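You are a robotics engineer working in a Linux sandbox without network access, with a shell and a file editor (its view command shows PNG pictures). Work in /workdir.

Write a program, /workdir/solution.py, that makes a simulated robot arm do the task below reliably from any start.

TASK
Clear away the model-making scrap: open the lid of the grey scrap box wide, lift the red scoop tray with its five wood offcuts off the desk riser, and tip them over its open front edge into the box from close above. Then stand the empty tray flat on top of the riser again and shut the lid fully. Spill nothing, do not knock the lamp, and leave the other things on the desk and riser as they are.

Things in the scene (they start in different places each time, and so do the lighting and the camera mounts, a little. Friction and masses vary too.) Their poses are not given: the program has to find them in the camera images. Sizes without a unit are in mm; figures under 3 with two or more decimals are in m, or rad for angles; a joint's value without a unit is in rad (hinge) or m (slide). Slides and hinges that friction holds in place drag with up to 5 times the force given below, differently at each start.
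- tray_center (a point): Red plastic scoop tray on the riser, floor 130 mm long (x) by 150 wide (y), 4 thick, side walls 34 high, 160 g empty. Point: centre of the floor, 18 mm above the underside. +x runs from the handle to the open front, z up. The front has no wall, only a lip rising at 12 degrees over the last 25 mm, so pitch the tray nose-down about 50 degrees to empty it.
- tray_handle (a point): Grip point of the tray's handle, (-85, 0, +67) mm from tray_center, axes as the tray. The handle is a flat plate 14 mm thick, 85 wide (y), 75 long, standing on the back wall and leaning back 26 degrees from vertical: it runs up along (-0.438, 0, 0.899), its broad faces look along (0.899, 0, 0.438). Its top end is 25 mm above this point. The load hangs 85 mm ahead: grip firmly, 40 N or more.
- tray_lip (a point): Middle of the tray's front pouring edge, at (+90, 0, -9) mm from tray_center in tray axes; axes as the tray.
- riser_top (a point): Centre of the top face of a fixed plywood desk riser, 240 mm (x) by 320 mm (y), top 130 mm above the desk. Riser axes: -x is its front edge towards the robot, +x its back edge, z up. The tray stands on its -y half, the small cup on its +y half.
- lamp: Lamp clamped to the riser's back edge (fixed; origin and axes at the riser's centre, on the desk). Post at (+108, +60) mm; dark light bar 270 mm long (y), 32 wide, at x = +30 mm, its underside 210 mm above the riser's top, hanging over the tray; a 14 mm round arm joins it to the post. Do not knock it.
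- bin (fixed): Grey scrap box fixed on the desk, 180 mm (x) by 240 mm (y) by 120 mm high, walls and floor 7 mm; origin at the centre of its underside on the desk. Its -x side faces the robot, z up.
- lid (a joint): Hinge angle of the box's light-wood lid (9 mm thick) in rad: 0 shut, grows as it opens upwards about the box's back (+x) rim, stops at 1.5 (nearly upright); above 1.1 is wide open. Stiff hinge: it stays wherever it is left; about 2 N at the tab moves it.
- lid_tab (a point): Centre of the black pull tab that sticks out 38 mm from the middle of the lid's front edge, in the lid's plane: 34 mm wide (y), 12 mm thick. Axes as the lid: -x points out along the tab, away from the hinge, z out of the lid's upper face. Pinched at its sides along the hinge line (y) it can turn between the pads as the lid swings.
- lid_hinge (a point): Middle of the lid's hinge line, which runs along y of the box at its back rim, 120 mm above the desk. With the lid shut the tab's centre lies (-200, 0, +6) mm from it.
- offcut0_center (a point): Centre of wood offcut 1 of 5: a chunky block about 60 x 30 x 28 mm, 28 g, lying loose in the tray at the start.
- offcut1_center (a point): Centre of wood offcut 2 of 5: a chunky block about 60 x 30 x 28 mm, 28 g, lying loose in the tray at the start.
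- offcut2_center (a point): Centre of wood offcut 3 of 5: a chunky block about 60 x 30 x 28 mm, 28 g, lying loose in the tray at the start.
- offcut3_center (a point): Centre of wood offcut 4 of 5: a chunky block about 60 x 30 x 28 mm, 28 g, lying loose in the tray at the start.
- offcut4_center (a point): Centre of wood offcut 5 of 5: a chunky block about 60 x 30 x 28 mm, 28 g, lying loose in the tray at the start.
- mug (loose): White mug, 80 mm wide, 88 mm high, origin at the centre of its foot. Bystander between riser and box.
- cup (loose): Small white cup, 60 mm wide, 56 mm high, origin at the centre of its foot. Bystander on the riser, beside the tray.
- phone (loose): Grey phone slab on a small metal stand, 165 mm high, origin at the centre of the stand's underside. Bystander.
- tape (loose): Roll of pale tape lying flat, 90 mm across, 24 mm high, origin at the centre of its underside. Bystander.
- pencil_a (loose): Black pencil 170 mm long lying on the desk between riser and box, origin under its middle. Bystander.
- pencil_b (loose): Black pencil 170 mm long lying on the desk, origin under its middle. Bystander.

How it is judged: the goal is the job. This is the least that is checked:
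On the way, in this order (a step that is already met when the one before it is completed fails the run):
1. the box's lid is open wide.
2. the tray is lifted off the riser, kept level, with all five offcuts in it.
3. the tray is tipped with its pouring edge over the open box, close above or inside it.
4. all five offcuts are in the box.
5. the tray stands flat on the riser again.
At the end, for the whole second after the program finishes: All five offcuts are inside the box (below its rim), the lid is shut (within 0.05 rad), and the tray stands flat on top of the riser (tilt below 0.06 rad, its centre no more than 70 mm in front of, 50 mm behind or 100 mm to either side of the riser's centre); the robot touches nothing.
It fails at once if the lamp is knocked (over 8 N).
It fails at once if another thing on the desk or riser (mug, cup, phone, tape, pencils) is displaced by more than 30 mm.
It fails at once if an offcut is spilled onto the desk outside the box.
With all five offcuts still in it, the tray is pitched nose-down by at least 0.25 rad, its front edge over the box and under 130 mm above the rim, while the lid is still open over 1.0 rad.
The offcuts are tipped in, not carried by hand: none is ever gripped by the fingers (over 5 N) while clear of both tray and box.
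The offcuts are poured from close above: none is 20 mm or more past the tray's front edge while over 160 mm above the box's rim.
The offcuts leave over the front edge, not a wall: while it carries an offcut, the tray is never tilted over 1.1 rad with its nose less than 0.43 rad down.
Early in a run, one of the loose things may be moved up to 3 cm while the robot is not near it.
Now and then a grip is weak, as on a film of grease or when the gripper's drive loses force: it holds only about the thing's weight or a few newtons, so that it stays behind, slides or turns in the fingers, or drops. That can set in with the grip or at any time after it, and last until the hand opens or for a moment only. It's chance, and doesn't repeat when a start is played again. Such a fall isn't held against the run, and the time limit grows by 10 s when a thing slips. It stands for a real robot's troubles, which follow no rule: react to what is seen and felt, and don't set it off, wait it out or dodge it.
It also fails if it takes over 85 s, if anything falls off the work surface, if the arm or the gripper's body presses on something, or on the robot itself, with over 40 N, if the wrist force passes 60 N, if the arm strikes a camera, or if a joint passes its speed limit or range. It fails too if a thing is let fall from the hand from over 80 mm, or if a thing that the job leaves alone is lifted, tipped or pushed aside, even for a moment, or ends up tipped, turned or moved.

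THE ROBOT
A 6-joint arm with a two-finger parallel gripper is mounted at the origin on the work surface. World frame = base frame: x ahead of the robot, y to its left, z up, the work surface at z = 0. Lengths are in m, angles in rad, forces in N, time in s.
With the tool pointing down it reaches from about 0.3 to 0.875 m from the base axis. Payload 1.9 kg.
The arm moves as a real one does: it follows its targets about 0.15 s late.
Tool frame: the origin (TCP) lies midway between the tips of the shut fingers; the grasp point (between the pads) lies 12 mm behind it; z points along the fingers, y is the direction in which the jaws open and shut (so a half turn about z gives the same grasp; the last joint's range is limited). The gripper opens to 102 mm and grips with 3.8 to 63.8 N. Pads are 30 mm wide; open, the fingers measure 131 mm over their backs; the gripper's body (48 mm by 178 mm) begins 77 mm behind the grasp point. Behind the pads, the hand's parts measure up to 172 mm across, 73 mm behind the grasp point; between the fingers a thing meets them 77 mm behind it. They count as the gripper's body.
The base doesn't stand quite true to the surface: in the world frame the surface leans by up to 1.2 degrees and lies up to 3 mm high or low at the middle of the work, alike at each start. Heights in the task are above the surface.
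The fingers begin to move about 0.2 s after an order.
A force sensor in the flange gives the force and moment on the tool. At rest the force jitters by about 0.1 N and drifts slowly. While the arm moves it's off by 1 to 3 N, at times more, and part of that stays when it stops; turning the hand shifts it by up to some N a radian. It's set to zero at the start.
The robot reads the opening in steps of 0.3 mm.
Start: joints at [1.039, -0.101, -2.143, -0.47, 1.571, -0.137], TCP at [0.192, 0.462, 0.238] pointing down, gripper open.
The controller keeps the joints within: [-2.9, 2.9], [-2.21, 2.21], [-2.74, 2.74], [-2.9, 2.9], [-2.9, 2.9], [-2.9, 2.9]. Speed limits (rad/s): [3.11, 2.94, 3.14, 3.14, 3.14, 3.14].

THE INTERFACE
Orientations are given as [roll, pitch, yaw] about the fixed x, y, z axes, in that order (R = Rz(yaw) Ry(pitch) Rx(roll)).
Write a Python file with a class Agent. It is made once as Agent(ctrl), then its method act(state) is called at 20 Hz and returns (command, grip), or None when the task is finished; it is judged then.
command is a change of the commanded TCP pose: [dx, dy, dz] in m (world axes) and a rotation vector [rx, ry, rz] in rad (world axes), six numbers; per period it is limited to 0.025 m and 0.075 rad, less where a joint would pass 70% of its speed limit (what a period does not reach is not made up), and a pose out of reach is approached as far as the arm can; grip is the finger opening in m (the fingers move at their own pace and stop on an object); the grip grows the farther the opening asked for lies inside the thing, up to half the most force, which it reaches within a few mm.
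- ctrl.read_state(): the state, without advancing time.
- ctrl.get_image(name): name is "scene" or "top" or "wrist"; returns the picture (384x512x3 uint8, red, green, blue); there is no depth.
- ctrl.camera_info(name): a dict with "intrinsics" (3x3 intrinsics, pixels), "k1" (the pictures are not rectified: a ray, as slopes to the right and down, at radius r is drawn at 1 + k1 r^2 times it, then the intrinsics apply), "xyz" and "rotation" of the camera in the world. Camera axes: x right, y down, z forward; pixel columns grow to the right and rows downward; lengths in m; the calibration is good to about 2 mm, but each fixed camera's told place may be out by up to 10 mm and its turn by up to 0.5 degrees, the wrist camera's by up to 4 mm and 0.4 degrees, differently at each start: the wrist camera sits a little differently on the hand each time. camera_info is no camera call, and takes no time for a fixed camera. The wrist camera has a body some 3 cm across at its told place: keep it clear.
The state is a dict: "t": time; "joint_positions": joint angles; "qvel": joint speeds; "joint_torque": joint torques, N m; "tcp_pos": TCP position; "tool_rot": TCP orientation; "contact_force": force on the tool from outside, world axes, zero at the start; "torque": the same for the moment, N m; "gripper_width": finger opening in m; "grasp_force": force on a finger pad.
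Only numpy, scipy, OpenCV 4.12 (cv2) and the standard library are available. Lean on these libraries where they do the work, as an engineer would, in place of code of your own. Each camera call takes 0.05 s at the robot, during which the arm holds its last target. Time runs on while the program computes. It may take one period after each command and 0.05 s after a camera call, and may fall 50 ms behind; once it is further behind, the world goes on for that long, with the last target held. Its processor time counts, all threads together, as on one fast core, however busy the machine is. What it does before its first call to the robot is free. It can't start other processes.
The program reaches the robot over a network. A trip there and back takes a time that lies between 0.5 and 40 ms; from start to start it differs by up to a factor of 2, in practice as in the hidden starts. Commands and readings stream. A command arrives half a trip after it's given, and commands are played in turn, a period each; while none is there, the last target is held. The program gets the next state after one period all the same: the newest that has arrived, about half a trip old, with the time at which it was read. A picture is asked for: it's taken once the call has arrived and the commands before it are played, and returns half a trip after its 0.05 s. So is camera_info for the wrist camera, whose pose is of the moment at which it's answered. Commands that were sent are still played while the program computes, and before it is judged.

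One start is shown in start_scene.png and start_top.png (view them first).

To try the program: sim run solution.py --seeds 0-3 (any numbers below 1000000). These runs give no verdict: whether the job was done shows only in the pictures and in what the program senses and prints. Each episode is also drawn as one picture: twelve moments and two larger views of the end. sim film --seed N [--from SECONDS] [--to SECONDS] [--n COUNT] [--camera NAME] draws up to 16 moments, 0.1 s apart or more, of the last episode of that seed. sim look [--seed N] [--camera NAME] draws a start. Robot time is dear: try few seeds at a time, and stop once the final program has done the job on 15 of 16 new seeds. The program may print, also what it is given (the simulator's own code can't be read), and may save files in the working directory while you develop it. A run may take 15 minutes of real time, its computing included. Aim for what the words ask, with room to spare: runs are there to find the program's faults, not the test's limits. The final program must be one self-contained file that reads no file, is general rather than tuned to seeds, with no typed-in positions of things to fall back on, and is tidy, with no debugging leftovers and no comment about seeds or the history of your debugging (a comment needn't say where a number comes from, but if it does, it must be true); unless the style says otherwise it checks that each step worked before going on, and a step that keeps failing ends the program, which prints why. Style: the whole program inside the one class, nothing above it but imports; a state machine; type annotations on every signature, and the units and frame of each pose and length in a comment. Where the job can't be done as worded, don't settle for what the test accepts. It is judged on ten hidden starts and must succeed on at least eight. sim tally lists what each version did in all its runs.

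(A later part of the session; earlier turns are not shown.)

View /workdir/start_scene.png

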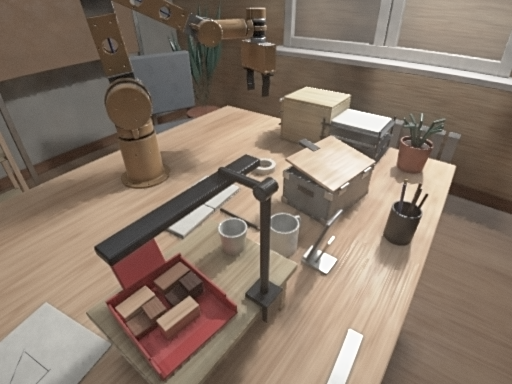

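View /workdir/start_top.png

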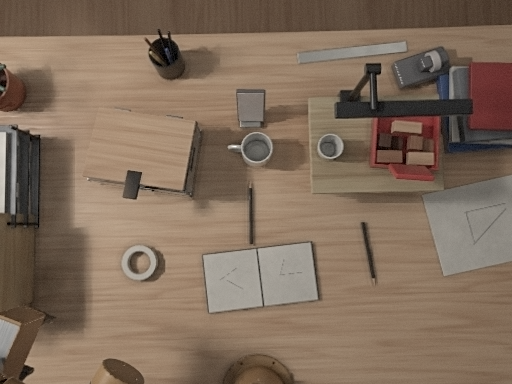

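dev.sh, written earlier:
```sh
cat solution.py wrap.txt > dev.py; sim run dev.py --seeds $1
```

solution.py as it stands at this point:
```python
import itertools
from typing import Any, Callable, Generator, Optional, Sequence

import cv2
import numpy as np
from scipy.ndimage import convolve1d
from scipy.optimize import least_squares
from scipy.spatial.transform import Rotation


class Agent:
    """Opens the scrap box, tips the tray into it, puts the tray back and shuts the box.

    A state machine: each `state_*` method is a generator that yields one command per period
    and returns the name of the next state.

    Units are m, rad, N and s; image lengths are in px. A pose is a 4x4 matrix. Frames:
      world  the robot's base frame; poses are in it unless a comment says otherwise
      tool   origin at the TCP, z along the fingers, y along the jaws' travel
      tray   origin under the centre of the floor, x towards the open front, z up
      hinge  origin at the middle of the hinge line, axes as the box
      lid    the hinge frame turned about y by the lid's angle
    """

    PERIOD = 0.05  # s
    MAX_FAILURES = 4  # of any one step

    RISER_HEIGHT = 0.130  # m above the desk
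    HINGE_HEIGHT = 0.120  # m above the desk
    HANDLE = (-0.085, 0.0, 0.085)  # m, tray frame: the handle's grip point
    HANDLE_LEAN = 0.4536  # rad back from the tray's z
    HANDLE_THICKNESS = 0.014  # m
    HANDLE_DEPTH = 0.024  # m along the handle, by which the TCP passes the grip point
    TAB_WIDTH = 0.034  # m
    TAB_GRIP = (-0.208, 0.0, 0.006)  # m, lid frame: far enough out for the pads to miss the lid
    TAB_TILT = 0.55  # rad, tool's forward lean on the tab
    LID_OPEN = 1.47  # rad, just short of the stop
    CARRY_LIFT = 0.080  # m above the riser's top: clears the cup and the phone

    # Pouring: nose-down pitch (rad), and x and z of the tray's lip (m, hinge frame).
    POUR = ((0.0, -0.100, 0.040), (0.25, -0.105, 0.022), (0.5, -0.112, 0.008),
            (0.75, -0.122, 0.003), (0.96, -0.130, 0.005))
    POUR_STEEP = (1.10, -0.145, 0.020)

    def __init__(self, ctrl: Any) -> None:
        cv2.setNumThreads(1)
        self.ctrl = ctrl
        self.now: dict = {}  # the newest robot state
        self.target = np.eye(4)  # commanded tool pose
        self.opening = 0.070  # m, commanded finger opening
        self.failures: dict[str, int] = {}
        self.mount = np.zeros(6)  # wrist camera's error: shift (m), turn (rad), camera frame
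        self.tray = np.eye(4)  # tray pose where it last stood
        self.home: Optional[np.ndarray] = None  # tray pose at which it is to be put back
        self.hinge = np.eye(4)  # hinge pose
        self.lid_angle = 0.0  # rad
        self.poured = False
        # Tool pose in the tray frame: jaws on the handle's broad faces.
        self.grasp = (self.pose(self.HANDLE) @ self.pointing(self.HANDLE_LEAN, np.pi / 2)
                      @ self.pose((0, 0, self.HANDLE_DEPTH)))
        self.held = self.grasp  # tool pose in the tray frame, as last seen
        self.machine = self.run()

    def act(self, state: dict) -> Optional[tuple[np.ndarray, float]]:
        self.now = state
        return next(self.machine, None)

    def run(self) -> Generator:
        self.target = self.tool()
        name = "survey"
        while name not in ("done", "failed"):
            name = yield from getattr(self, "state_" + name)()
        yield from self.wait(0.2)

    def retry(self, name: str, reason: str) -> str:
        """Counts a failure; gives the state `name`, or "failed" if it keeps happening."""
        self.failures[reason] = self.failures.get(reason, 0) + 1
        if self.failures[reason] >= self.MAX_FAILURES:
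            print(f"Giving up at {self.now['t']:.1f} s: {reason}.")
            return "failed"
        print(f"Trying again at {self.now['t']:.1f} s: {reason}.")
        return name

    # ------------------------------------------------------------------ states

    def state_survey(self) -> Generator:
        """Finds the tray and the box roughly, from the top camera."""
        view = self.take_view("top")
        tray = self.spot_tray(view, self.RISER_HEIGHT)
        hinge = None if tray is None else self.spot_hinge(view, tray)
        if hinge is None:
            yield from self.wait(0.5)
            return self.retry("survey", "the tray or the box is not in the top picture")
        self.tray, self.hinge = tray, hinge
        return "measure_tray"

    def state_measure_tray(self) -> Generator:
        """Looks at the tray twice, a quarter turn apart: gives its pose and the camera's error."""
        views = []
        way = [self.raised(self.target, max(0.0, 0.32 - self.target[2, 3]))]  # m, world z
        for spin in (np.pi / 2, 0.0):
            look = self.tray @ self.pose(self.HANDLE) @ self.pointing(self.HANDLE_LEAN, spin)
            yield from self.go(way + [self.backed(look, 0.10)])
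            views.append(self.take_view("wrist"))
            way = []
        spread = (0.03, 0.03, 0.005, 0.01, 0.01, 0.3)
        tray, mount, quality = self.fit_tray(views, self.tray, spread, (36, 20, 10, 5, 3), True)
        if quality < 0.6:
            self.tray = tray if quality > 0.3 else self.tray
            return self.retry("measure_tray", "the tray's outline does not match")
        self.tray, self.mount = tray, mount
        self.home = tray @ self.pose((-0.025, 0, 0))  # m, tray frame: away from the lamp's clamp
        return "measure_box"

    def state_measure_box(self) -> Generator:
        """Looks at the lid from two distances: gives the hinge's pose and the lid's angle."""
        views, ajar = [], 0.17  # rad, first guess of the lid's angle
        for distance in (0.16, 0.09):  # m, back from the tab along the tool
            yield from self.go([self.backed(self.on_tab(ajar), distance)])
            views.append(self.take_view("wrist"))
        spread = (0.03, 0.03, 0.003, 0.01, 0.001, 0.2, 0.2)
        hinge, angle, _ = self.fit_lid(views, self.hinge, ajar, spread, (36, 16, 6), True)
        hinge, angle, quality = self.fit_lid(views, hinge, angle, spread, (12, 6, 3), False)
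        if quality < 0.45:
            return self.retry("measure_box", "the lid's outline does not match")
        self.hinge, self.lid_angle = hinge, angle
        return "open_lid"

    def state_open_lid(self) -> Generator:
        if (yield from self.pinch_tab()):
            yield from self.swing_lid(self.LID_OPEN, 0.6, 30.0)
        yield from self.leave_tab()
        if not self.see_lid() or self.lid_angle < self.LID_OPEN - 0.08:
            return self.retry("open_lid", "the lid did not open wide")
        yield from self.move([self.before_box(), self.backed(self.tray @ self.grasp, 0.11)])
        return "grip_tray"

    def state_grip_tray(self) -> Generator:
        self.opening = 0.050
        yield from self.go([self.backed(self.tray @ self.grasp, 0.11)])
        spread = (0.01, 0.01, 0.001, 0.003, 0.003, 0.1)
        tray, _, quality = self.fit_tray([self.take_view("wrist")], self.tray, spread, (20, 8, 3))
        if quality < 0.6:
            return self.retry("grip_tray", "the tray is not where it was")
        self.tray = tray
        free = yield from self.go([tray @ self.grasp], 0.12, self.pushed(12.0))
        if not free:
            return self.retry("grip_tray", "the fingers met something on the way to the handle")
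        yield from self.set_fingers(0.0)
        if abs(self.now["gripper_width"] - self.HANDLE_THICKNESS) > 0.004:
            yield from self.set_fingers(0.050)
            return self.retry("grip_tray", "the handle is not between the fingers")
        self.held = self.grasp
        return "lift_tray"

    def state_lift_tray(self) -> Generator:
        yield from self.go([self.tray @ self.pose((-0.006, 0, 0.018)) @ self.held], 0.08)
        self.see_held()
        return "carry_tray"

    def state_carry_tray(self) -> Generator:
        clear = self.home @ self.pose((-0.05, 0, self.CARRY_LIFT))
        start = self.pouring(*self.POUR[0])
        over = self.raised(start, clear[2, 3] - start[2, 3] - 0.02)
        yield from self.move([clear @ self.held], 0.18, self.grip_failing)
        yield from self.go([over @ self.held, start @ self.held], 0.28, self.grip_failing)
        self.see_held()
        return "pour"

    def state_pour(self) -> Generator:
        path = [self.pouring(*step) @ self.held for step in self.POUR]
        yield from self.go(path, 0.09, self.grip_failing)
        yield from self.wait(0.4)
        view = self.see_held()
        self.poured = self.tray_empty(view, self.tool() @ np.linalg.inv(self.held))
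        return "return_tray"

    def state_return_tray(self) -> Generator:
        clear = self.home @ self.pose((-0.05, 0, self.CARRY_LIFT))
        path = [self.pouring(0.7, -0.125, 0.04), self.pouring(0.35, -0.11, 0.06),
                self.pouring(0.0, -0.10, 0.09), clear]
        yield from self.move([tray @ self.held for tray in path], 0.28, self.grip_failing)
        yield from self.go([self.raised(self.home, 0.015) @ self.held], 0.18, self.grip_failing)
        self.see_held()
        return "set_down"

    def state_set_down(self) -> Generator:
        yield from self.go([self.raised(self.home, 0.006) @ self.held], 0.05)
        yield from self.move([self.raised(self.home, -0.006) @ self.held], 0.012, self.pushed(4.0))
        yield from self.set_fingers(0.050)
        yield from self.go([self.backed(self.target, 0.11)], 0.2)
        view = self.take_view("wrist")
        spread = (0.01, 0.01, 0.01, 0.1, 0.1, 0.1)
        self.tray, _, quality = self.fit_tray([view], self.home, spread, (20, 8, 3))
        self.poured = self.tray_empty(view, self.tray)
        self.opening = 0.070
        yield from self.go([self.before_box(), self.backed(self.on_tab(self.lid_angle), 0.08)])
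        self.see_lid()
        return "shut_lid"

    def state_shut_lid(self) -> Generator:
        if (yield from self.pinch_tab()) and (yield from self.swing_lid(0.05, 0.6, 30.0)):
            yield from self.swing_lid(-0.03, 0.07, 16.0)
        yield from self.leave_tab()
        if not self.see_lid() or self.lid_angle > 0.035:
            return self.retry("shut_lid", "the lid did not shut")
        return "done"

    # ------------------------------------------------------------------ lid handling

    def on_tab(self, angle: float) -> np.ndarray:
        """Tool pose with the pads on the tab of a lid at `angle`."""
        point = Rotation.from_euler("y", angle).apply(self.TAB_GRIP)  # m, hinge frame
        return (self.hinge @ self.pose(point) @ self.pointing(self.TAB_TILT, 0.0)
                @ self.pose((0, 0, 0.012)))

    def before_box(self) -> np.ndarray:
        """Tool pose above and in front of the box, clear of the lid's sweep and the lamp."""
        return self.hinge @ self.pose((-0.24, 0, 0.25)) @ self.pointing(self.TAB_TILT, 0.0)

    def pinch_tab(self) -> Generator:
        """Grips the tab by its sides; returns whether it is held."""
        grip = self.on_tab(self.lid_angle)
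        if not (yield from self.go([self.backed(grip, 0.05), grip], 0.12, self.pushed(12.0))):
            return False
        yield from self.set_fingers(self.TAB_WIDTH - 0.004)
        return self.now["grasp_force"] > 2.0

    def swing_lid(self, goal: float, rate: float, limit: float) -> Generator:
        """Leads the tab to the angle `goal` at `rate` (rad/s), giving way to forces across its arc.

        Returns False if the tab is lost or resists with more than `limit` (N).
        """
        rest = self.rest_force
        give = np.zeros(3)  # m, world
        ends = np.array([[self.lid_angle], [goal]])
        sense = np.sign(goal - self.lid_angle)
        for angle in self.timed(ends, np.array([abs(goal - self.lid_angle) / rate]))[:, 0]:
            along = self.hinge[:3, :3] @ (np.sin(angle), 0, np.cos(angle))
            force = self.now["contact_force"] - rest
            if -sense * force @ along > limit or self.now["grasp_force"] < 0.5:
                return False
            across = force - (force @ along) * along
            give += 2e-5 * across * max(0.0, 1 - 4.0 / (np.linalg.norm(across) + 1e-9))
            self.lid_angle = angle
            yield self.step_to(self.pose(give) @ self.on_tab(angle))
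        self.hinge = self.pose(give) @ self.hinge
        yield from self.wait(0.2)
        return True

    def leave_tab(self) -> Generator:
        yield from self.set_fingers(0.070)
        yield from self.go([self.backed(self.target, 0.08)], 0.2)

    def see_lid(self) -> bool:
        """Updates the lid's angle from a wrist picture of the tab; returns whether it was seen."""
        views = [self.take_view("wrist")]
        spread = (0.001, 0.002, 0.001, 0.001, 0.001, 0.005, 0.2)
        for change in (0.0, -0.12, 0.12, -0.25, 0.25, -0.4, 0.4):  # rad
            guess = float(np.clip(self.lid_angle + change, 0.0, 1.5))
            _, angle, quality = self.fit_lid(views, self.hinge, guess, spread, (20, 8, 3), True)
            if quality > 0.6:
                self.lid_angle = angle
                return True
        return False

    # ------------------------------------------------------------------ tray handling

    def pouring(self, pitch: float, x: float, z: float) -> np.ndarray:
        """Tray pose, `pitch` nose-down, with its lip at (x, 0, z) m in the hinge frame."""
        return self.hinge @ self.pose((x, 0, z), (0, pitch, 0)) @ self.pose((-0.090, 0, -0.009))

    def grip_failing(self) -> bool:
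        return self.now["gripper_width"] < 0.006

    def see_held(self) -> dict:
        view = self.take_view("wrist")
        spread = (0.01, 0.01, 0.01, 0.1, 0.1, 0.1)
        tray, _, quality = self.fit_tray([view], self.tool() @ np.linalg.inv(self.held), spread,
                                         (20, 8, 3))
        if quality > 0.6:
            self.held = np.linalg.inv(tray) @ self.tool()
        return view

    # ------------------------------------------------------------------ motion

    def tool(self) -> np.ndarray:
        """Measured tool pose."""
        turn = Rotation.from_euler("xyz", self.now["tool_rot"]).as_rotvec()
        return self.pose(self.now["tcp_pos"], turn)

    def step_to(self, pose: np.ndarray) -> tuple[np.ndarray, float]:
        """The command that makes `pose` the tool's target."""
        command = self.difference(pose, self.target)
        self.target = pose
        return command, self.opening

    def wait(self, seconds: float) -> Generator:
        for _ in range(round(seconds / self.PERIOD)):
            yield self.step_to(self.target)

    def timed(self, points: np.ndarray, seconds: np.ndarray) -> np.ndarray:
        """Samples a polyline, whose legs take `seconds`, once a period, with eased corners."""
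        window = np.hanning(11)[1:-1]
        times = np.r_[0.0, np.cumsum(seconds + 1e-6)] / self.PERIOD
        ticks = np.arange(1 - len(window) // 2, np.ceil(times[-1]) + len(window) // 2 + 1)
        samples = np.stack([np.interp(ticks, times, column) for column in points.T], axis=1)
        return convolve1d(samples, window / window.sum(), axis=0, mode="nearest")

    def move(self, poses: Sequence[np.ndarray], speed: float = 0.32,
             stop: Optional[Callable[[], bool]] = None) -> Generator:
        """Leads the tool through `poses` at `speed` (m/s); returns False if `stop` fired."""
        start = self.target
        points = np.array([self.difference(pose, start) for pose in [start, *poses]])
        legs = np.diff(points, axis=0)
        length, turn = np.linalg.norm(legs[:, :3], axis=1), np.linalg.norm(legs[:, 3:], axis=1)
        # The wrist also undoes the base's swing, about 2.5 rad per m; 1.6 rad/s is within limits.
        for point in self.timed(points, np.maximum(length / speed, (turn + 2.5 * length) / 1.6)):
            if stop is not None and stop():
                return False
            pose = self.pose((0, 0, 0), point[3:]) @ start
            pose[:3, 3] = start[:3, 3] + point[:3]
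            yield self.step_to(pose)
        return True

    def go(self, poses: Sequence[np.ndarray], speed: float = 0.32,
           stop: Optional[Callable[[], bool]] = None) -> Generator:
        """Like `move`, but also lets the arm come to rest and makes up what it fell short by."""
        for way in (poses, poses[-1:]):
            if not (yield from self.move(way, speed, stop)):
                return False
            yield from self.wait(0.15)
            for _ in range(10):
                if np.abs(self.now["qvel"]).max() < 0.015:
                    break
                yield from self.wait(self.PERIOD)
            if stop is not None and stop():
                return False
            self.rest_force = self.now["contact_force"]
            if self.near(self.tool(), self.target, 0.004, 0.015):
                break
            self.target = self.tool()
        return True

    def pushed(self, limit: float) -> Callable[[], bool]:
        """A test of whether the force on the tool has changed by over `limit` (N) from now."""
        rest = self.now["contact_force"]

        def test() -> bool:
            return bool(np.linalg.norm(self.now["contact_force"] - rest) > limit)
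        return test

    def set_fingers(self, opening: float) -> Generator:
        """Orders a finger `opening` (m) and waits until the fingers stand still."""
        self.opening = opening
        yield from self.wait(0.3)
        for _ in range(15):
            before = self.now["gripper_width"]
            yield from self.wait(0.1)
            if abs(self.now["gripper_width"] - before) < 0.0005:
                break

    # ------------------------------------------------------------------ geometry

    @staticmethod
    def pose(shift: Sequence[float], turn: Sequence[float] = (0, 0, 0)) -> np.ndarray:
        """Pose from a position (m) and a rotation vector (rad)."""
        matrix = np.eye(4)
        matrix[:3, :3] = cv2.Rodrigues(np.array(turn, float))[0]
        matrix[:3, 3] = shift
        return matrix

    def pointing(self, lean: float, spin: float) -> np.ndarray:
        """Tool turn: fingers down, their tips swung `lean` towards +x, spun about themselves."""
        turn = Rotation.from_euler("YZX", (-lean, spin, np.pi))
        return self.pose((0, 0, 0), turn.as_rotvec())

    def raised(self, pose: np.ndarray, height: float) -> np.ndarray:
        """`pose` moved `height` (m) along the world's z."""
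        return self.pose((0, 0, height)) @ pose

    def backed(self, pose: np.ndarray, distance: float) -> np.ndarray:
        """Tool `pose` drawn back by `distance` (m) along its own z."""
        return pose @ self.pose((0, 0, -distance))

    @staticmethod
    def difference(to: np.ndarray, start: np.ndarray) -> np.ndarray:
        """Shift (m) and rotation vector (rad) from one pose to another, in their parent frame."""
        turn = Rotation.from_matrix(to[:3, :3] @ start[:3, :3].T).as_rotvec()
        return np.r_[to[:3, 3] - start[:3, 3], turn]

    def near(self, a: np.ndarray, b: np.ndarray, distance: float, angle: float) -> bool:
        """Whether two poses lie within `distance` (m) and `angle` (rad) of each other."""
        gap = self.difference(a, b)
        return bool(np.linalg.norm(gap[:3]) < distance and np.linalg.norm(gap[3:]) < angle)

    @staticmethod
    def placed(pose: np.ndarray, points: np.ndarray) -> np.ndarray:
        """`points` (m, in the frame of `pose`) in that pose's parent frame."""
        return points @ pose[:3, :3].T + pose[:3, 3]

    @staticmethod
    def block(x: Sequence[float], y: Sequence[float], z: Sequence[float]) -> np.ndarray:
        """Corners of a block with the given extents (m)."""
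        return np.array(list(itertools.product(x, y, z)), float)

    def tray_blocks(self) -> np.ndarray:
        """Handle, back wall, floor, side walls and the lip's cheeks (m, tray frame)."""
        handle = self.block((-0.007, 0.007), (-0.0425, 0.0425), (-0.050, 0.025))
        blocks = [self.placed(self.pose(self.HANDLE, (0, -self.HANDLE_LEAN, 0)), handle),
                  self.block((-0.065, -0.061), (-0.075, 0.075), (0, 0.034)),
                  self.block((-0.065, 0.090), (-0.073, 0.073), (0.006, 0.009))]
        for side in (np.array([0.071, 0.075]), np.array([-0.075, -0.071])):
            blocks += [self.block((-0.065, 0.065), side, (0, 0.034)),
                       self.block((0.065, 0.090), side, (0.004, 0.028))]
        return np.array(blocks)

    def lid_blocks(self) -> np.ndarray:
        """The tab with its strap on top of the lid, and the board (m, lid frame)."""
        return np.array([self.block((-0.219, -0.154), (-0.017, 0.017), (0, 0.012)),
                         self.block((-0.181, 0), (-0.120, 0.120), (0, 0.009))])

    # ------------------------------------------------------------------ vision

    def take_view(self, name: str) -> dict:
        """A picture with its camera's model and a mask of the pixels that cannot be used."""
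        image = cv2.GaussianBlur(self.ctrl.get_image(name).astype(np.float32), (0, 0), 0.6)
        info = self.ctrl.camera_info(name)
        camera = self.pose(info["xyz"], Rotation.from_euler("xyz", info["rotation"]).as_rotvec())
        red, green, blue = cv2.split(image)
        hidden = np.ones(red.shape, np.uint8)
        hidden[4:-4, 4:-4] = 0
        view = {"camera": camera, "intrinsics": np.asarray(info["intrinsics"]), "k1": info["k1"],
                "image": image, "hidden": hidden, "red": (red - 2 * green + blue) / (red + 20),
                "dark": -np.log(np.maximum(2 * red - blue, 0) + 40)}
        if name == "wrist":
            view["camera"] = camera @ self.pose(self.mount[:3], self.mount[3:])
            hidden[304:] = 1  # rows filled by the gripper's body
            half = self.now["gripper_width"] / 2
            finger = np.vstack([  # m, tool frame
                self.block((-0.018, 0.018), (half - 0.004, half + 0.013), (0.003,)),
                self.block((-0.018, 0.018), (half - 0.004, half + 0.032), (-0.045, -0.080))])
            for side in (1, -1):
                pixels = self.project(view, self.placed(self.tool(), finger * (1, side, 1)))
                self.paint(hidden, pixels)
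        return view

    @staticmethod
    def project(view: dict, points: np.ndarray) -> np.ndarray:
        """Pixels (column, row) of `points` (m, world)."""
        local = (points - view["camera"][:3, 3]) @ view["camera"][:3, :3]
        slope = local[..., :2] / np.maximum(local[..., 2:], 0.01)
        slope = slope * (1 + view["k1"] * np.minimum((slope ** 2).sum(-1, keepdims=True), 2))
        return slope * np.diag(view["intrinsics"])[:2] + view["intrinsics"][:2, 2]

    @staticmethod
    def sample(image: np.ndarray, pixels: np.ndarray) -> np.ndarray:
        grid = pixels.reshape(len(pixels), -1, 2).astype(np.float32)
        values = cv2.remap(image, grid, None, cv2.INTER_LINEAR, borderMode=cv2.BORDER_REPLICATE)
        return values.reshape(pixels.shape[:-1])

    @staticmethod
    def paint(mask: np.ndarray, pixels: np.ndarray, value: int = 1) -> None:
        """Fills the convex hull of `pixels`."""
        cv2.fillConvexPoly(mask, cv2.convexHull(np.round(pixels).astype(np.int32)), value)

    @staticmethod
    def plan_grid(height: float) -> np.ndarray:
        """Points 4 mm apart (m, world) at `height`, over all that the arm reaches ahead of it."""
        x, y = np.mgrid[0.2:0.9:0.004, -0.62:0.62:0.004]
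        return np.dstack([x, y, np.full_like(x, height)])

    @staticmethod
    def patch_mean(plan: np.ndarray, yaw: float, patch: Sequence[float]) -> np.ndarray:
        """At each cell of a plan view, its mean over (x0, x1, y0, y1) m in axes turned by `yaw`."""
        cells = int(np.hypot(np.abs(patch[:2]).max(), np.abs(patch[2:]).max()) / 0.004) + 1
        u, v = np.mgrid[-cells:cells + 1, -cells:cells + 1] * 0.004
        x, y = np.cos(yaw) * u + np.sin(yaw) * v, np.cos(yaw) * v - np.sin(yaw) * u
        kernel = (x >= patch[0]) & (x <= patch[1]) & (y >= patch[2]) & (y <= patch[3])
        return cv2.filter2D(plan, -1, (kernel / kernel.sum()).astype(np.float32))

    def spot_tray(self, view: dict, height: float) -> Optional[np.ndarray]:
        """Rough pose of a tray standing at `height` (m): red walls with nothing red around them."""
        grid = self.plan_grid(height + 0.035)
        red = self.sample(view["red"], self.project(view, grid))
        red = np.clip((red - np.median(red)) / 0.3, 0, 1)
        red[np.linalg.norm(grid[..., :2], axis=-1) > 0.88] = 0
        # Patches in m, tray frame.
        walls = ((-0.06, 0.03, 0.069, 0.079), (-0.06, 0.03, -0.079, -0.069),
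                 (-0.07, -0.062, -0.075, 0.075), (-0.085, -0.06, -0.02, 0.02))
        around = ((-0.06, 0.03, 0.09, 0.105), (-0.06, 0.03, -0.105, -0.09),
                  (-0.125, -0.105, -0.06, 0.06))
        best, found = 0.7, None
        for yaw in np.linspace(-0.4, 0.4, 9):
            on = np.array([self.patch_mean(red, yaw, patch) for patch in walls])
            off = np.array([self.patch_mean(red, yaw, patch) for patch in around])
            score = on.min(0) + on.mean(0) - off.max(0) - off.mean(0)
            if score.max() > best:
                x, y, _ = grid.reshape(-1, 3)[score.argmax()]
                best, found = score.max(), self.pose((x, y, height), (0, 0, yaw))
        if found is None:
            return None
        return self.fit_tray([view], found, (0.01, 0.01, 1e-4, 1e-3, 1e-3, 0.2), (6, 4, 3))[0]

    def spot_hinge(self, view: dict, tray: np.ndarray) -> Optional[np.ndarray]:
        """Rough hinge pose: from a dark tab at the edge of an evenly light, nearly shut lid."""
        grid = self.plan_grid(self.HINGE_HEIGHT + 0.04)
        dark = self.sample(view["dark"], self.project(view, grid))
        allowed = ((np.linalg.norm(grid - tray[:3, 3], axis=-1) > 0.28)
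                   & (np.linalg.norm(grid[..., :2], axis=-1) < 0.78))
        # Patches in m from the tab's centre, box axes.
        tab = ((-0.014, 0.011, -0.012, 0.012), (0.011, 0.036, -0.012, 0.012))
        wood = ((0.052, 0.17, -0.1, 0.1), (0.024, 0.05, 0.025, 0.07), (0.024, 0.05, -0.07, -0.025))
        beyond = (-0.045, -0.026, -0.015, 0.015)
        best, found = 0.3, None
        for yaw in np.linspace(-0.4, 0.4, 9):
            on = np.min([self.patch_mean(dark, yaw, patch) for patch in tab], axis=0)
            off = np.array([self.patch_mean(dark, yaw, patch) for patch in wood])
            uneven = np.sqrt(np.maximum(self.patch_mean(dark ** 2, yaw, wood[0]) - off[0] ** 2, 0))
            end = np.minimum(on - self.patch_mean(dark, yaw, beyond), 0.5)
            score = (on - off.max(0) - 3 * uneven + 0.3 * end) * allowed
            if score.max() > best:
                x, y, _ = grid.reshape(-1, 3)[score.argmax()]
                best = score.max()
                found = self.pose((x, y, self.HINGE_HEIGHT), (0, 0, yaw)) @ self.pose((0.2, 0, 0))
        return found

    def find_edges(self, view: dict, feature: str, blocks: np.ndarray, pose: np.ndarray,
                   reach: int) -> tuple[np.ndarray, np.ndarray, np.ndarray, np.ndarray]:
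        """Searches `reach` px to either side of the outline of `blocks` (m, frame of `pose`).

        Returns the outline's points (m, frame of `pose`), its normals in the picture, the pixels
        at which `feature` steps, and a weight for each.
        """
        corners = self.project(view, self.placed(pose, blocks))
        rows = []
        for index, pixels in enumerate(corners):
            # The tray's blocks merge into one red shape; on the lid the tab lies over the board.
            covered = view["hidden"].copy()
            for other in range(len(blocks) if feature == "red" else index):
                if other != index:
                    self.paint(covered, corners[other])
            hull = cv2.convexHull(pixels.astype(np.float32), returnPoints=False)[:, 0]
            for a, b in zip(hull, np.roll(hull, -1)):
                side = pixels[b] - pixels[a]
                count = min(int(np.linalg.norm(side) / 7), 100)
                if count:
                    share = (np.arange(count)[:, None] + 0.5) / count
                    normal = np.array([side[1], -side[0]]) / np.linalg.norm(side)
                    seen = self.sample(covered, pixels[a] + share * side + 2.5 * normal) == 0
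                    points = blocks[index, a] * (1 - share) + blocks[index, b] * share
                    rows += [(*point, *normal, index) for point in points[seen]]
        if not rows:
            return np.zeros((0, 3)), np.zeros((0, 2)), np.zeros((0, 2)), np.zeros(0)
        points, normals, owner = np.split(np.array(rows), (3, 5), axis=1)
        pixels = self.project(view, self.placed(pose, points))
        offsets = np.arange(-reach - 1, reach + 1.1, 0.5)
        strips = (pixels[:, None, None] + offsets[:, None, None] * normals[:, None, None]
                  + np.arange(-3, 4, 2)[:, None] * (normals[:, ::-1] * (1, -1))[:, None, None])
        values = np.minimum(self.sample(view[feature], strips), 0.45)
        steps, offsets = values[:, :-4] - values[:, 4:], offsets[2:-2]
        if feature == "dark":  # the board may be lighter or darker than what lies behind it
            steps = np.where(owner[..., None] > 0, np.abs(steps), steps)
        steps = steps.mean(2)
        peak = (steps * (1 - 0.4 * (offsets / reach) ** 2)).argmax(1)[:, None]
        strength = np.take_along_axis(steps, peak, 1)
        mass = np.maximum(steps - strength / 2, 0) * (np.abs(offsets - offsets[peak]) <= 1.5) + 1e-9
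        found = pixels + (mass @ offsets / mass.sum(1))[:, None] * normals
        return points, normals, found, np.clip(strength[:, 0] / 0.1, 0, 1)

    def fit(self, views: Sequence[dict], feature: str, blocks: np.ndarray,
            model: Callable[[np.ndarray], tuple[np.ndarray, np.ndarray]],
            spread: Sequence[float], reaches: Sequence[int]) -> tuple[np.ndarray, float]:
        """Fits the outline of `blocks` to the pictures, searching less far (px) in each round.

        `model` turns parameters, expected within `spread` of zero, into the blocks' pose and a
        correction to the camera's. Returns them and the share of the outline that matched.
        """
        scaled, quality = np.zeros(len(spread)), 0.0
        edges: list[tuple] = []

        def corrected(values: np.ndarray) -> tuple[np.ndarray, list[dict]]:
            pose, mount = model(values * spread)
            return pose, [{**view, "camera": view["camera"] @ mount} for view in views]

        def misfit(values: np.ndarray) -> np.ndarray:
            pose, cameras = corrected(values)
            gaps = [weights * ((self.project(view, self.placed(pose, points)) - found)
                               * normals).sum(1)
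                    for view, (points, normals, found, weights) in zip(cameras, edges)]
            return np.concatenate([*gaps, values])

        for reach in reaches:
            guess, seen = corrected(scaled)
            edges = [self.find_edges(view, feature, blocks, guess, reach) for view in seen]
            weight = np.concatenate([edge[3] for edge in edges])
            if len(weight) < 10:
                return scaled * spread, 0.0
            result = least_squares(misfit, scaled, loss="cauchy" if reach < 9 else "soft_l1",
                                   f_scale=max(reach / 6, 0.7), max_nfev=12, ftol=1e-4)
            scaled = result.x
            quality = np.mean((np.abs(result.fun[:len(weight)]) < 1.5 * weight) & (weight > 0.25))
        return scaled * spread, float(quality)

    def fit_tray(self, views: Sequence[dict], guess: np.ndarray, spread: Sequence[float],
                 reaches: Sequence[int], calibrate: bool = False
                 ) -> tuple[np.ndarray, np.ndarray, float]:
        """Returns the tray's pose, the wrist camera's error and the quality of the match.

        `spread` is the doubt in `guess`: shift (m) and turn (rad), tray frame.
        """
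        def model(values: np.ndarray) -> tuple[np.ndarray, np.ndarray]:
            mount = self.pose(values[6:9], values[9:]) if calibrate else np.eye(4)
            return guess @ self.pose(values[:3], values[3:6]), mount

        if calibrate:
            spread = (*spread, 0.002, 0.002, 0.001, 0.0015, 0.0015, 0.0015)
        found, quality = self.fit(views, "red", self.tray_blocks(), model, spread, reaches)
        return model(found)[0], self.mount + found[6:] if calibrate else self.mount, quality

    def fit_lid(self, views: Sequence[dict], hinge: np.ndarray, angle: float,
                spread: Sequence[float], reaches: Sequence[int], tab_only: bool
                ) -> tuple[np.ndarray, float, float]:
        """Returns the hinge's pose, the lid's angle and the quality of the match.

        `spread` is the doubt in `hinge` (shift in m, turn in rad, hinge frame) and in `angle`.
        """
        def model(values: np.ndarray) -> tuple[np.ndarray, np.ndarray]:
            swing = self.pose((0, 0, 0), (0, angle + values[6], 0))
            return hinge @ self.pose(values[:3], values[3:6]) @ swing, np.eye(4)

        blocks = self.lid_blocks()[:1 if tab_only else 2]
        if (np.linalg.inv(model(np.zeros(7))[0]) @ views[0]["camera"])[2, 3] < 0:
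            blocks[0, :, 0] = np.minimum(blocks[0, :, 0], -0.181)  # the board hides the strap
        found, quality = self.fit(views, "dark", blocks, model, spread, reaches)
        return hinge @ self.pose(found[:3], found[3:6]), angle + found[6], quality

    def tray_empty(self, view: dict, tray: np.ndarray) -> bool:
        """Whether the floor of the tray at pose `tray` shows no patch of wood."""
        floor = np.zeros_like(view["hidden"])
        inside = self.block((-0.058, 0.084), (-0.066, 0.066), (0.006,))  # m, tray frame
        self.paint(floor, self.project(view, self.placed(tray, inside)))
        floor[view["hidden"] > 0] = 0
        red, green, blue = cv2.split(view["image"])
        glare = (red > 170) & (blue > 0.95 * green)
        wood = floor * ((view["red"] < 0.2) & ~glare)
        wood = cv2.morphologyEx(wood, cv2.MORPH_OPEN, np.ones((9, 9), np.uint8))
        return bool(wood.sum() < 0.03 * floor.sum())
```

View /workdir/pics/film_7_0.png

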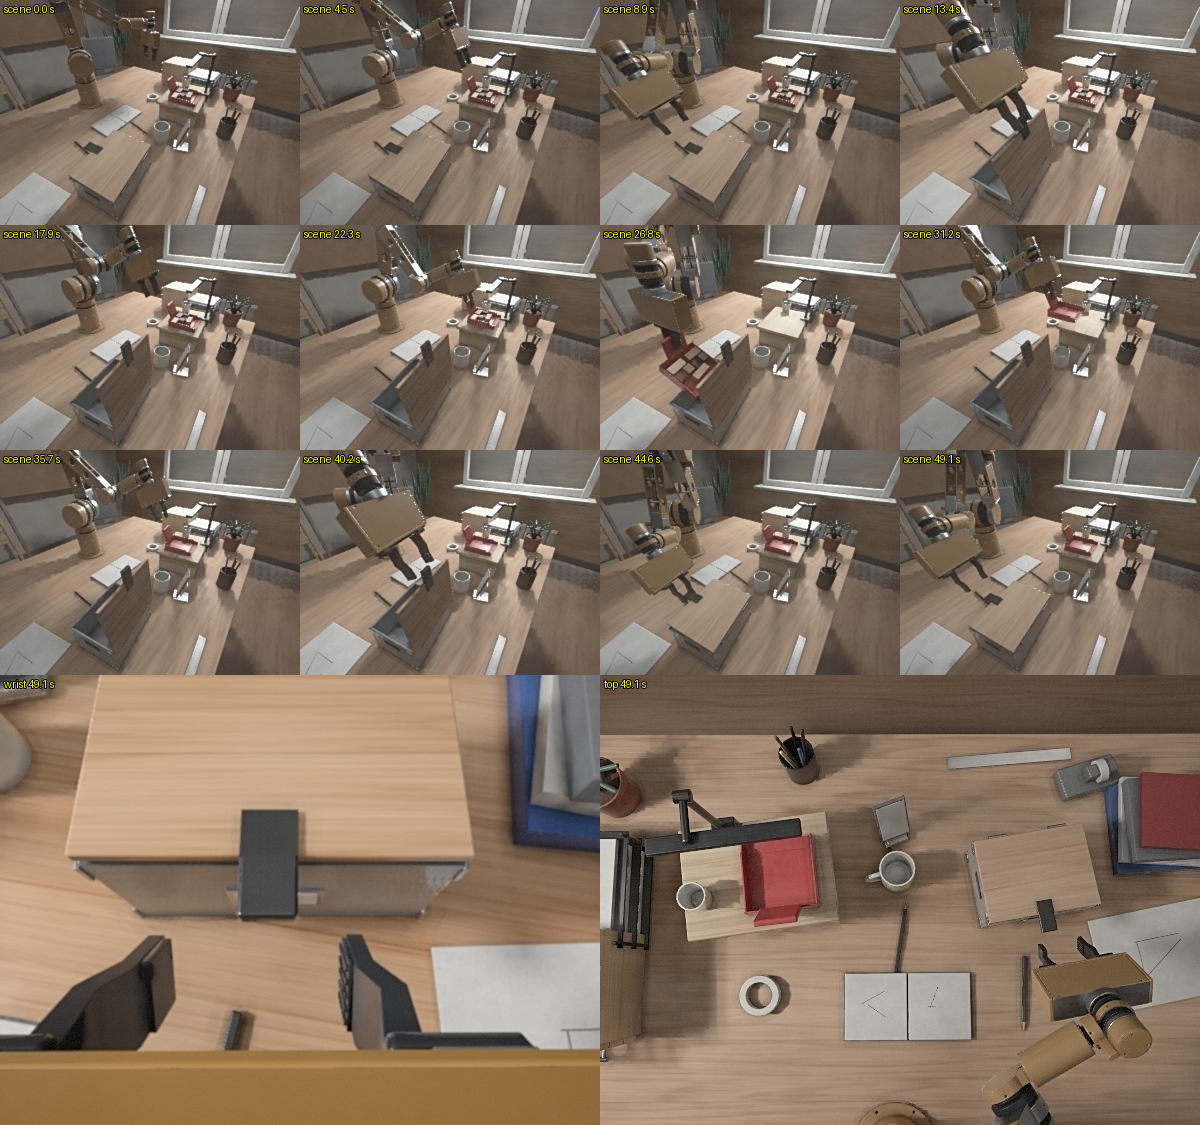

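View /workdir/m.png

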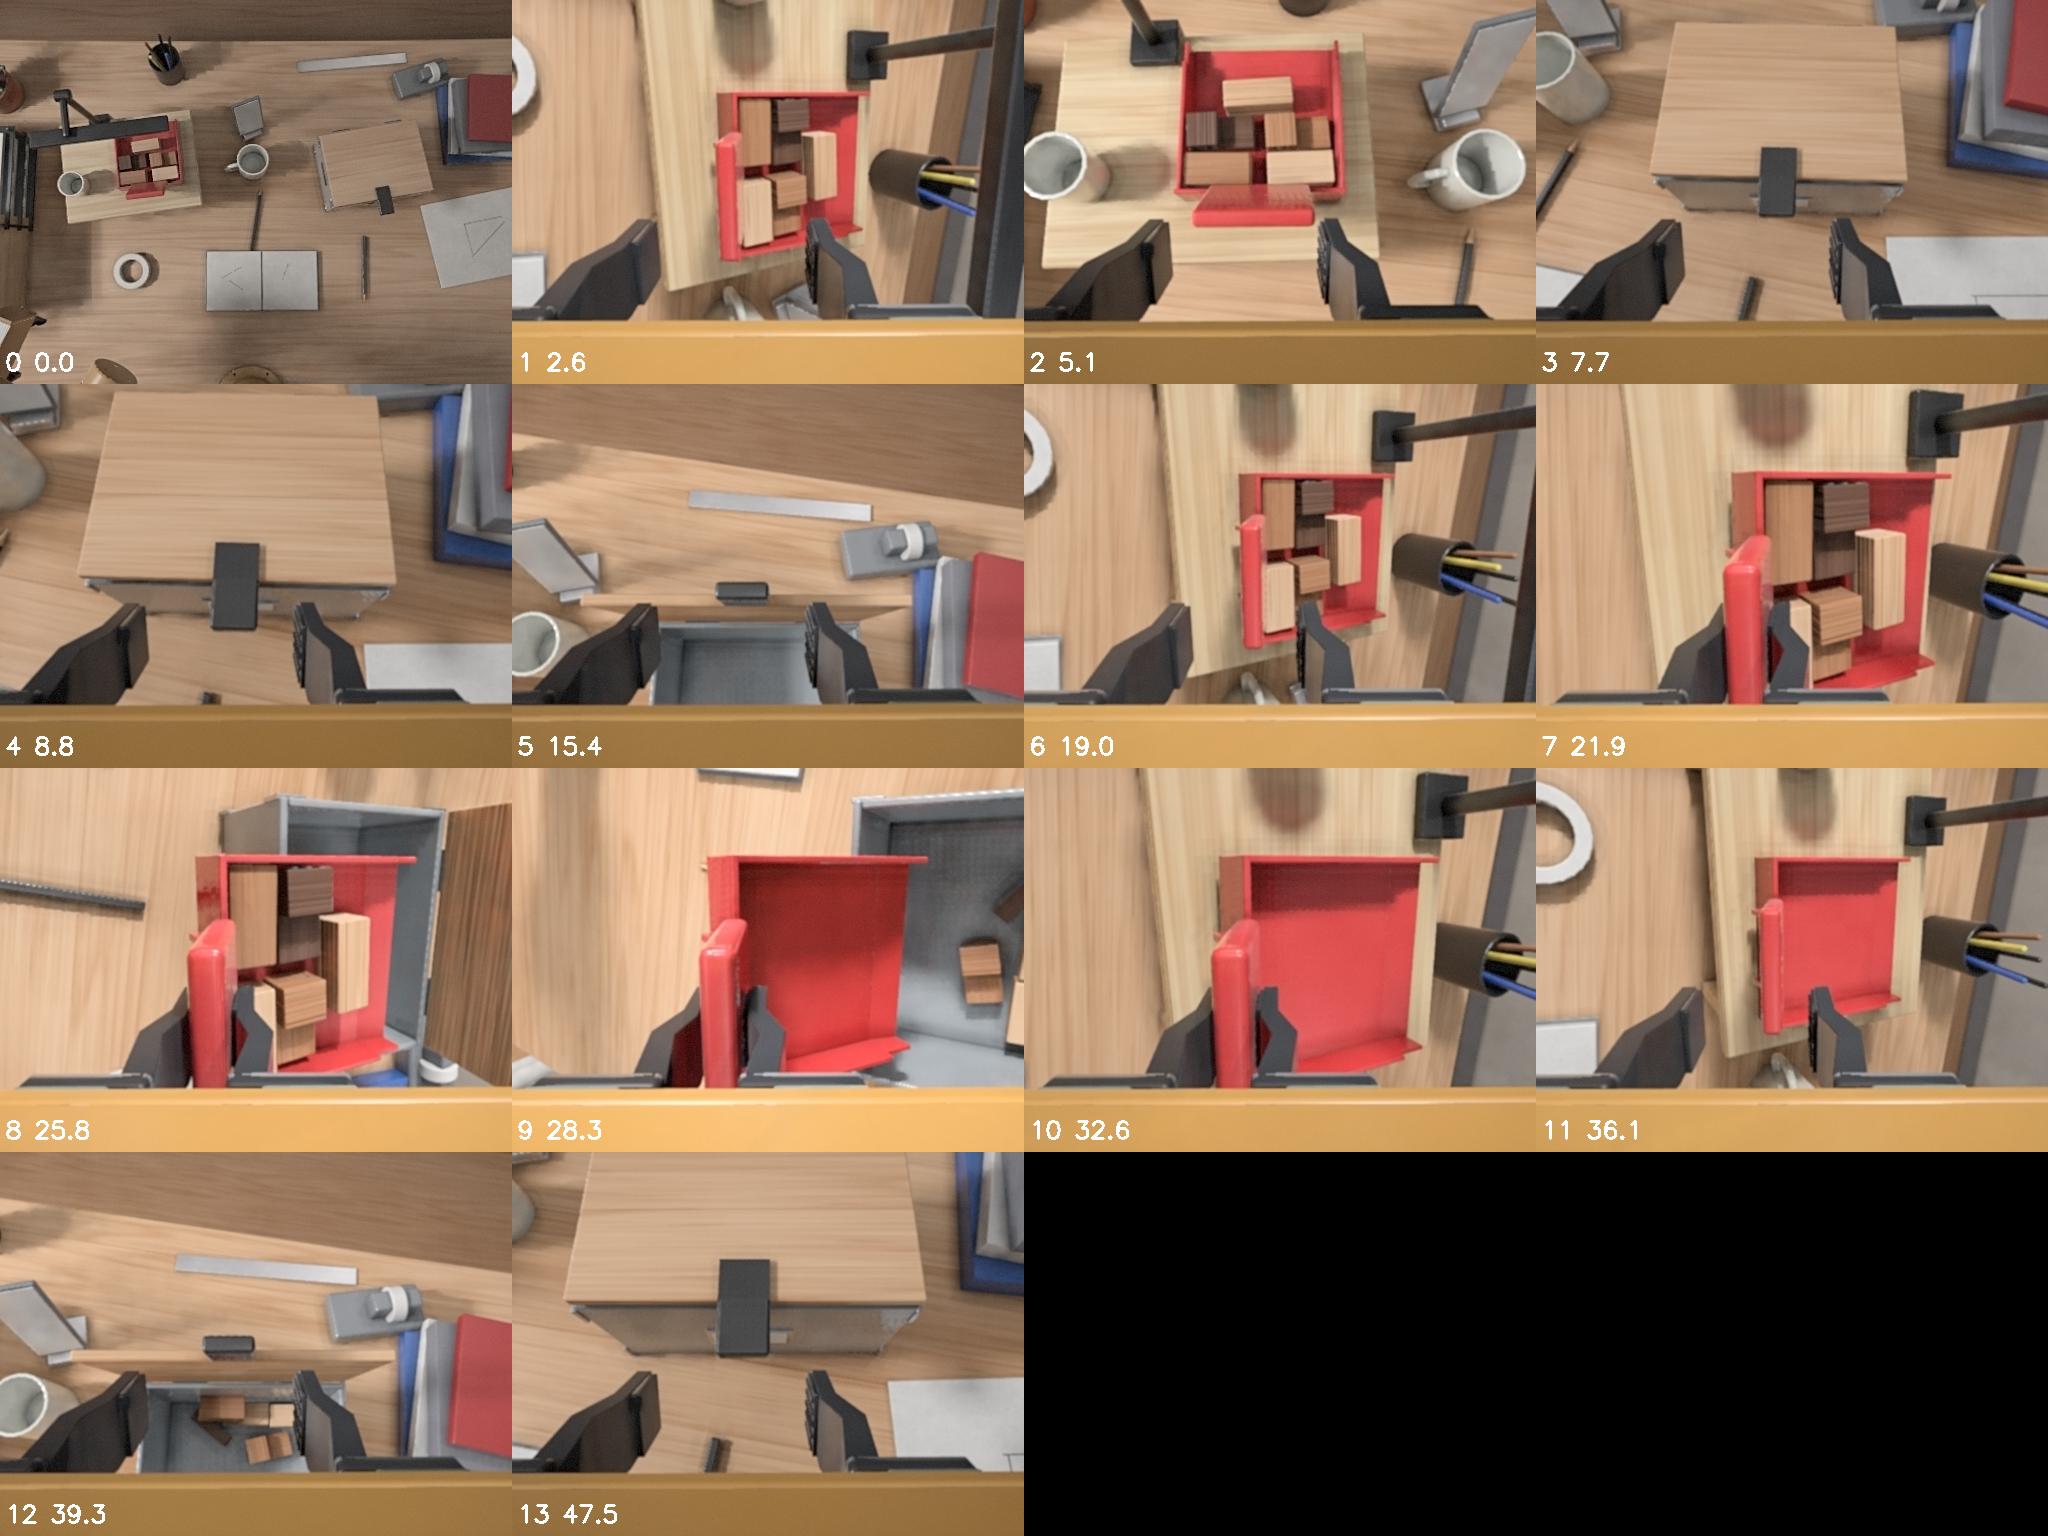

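```bash
cd /workdir; python3 - <<'E'
s=open('solution.py').read()
s=s.replace("LID_OPEN = 1.47  # rad, just short of the stop","LID_OPEN = 1.5  # rad, at the stop")
a=s.index("    def swing_lid");b=s.index("    def leave_tab")
s=s[:a]+'''    def swing_lid(self, goal: float) -> Generator:
        """Leads the tab to the angle `goal`, giving way to forces across its arc.

        Returns False if the tab is lost or the lid is blocked.
        """
        give = np.zeros(3)  # m, world
        ends = np.array([[self.lid_angle], [goal]])
        for angle in self.timed(ends, np.array([abs(goal - self.lid_angle) / 0.55]))[:, 0]:
            x, _, z = (np.linalg.inv(self.hinge) @ self.backed(self.tool(), 0.012))[:3, 3]
            bearing = np.arctan2(z, -x)
            self.lid_angle = bearing - np.arctan2(self.TAB_GRIP[2], -self.TAB_GRIP[0])
            force = self.now["contact_force"] - self.rest_force
            if np.linalg.norm(force) > 32.0 or self.now["gripper_width"] < self.TAB_WIDTH - 0.003:
                return False
            along = self.hinge[:3, :3] @ (np.sin(bearing), 0, np.cos(bearing))
            across = force - (force @ along) * along
            give += 4e-5 * across * max(0.0, 1 - 3.0 / (np.linalg.norm(across) + 1e-9))
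            yield self.step_to(self.pose(give) @ self.on_tab(angle))
        self.lid_angle = goal
        yield from self.wait(0.25)
        return True

'''+s[b:]
s=s.replace("self.swing_lid(self.LID_OPEN, 0.6, 30.0)","self.swing_lid(self.LID_OPEN)").replace("self.LID_OPEN - 0.08","self.LID_OPEN - 0.1")
s=s.replace("""self.swing_lid(0.05, 0.6, 30.0)):
            yield from self.swing_lid(-0.03, 0.07, 16.0)""","""self.swing_lid(0.03)):
            yield from self.move([self.raised(self.target, -0.025)], 0.015, self.pushed(10.0))""")
s=s.replace("self.TAB_WIDTH - 0.004)","self.TAB_WIDTH - 0.006)")
open('solution.py','w').write(s)
E
time sh dev.sh 1-6
```

```text
seed 1: stopped at 15.78 s: the force at the wrist passed 60 N (15.78 s, 0.42 s of it while the program computed)
  peaks (forces smoothed over 0.04 s; joint_speed as a share of its limit): {'wrist_N': 60.43, 'joint_speed': 0.48}
  printed:
    ID 21611471
seed 2: ran (53.12 s, 0.42 s of it while the program computed)
  peaks (forces smoothed over 0.04 s; joint_speed as a share of its limit): {'wrist_N': 35.23, 'joint_speed': 0.68}
  printed:
    ID 21611470
    Trying again at 46.1 s: the lid did not shut.
seed 3: ran (49.3 s, 0.4 s of it while the program computed)
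  peaks (forces smoothed over 0.04 s; joint_speed as a share of its limit): {'wrist_N': 35.36, 'joint_speed': 0.5}
  printed:
    ID 21611472
seed 4: stopped at 13.32 s: the force at the wrist passed 60 N (13.32 s, 0.44 s of it while the program computed)
  peaks (forces smoothed over 0.04 s; joint_speed as a share of its limit): {'wrist_N': 60.11, 'joint_speed': 0.48}
  printed:
    ID 21611473
seed 5: stopped at 13.99 s: the force at the wrist passed 60 N (13.99 s, 0.48 s of it while the program computed)
  peaks (forces smoothed over 0.04 s; joint_speed as a share of its limit): {'wrist_N': 60.35, 'joint_speed': 0.48}
  printed:
    ID 21612579
seed 6: ran (48.28 s, 0.51 s of it while the program computed)
  peaks (forces smoothed over 0.04 s; joint_speed as a share of its limit): {'wrist_N': 20.48, 'joint_speed': 0.66}
  printed:
    ID 21612659
seed 1 drawn, picture: /workdir/pics/film_13_1.png
seed 2 drawn, picture: /workdir/pics/film_13_2.png
seed 3 drawn, picture: /workdir/pics/film_13_3.png
seed 4 drawn, picture: /workdir/pics/film_13_4.png
seed 5 drawn, picture: /workdir/pics/film_13_5.png
seed 6 drawn, picture: /workdir/pics/film_13_6.png
6 run

real	0m49.854s
user	0m0.035s
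sys	0m0.005s
```

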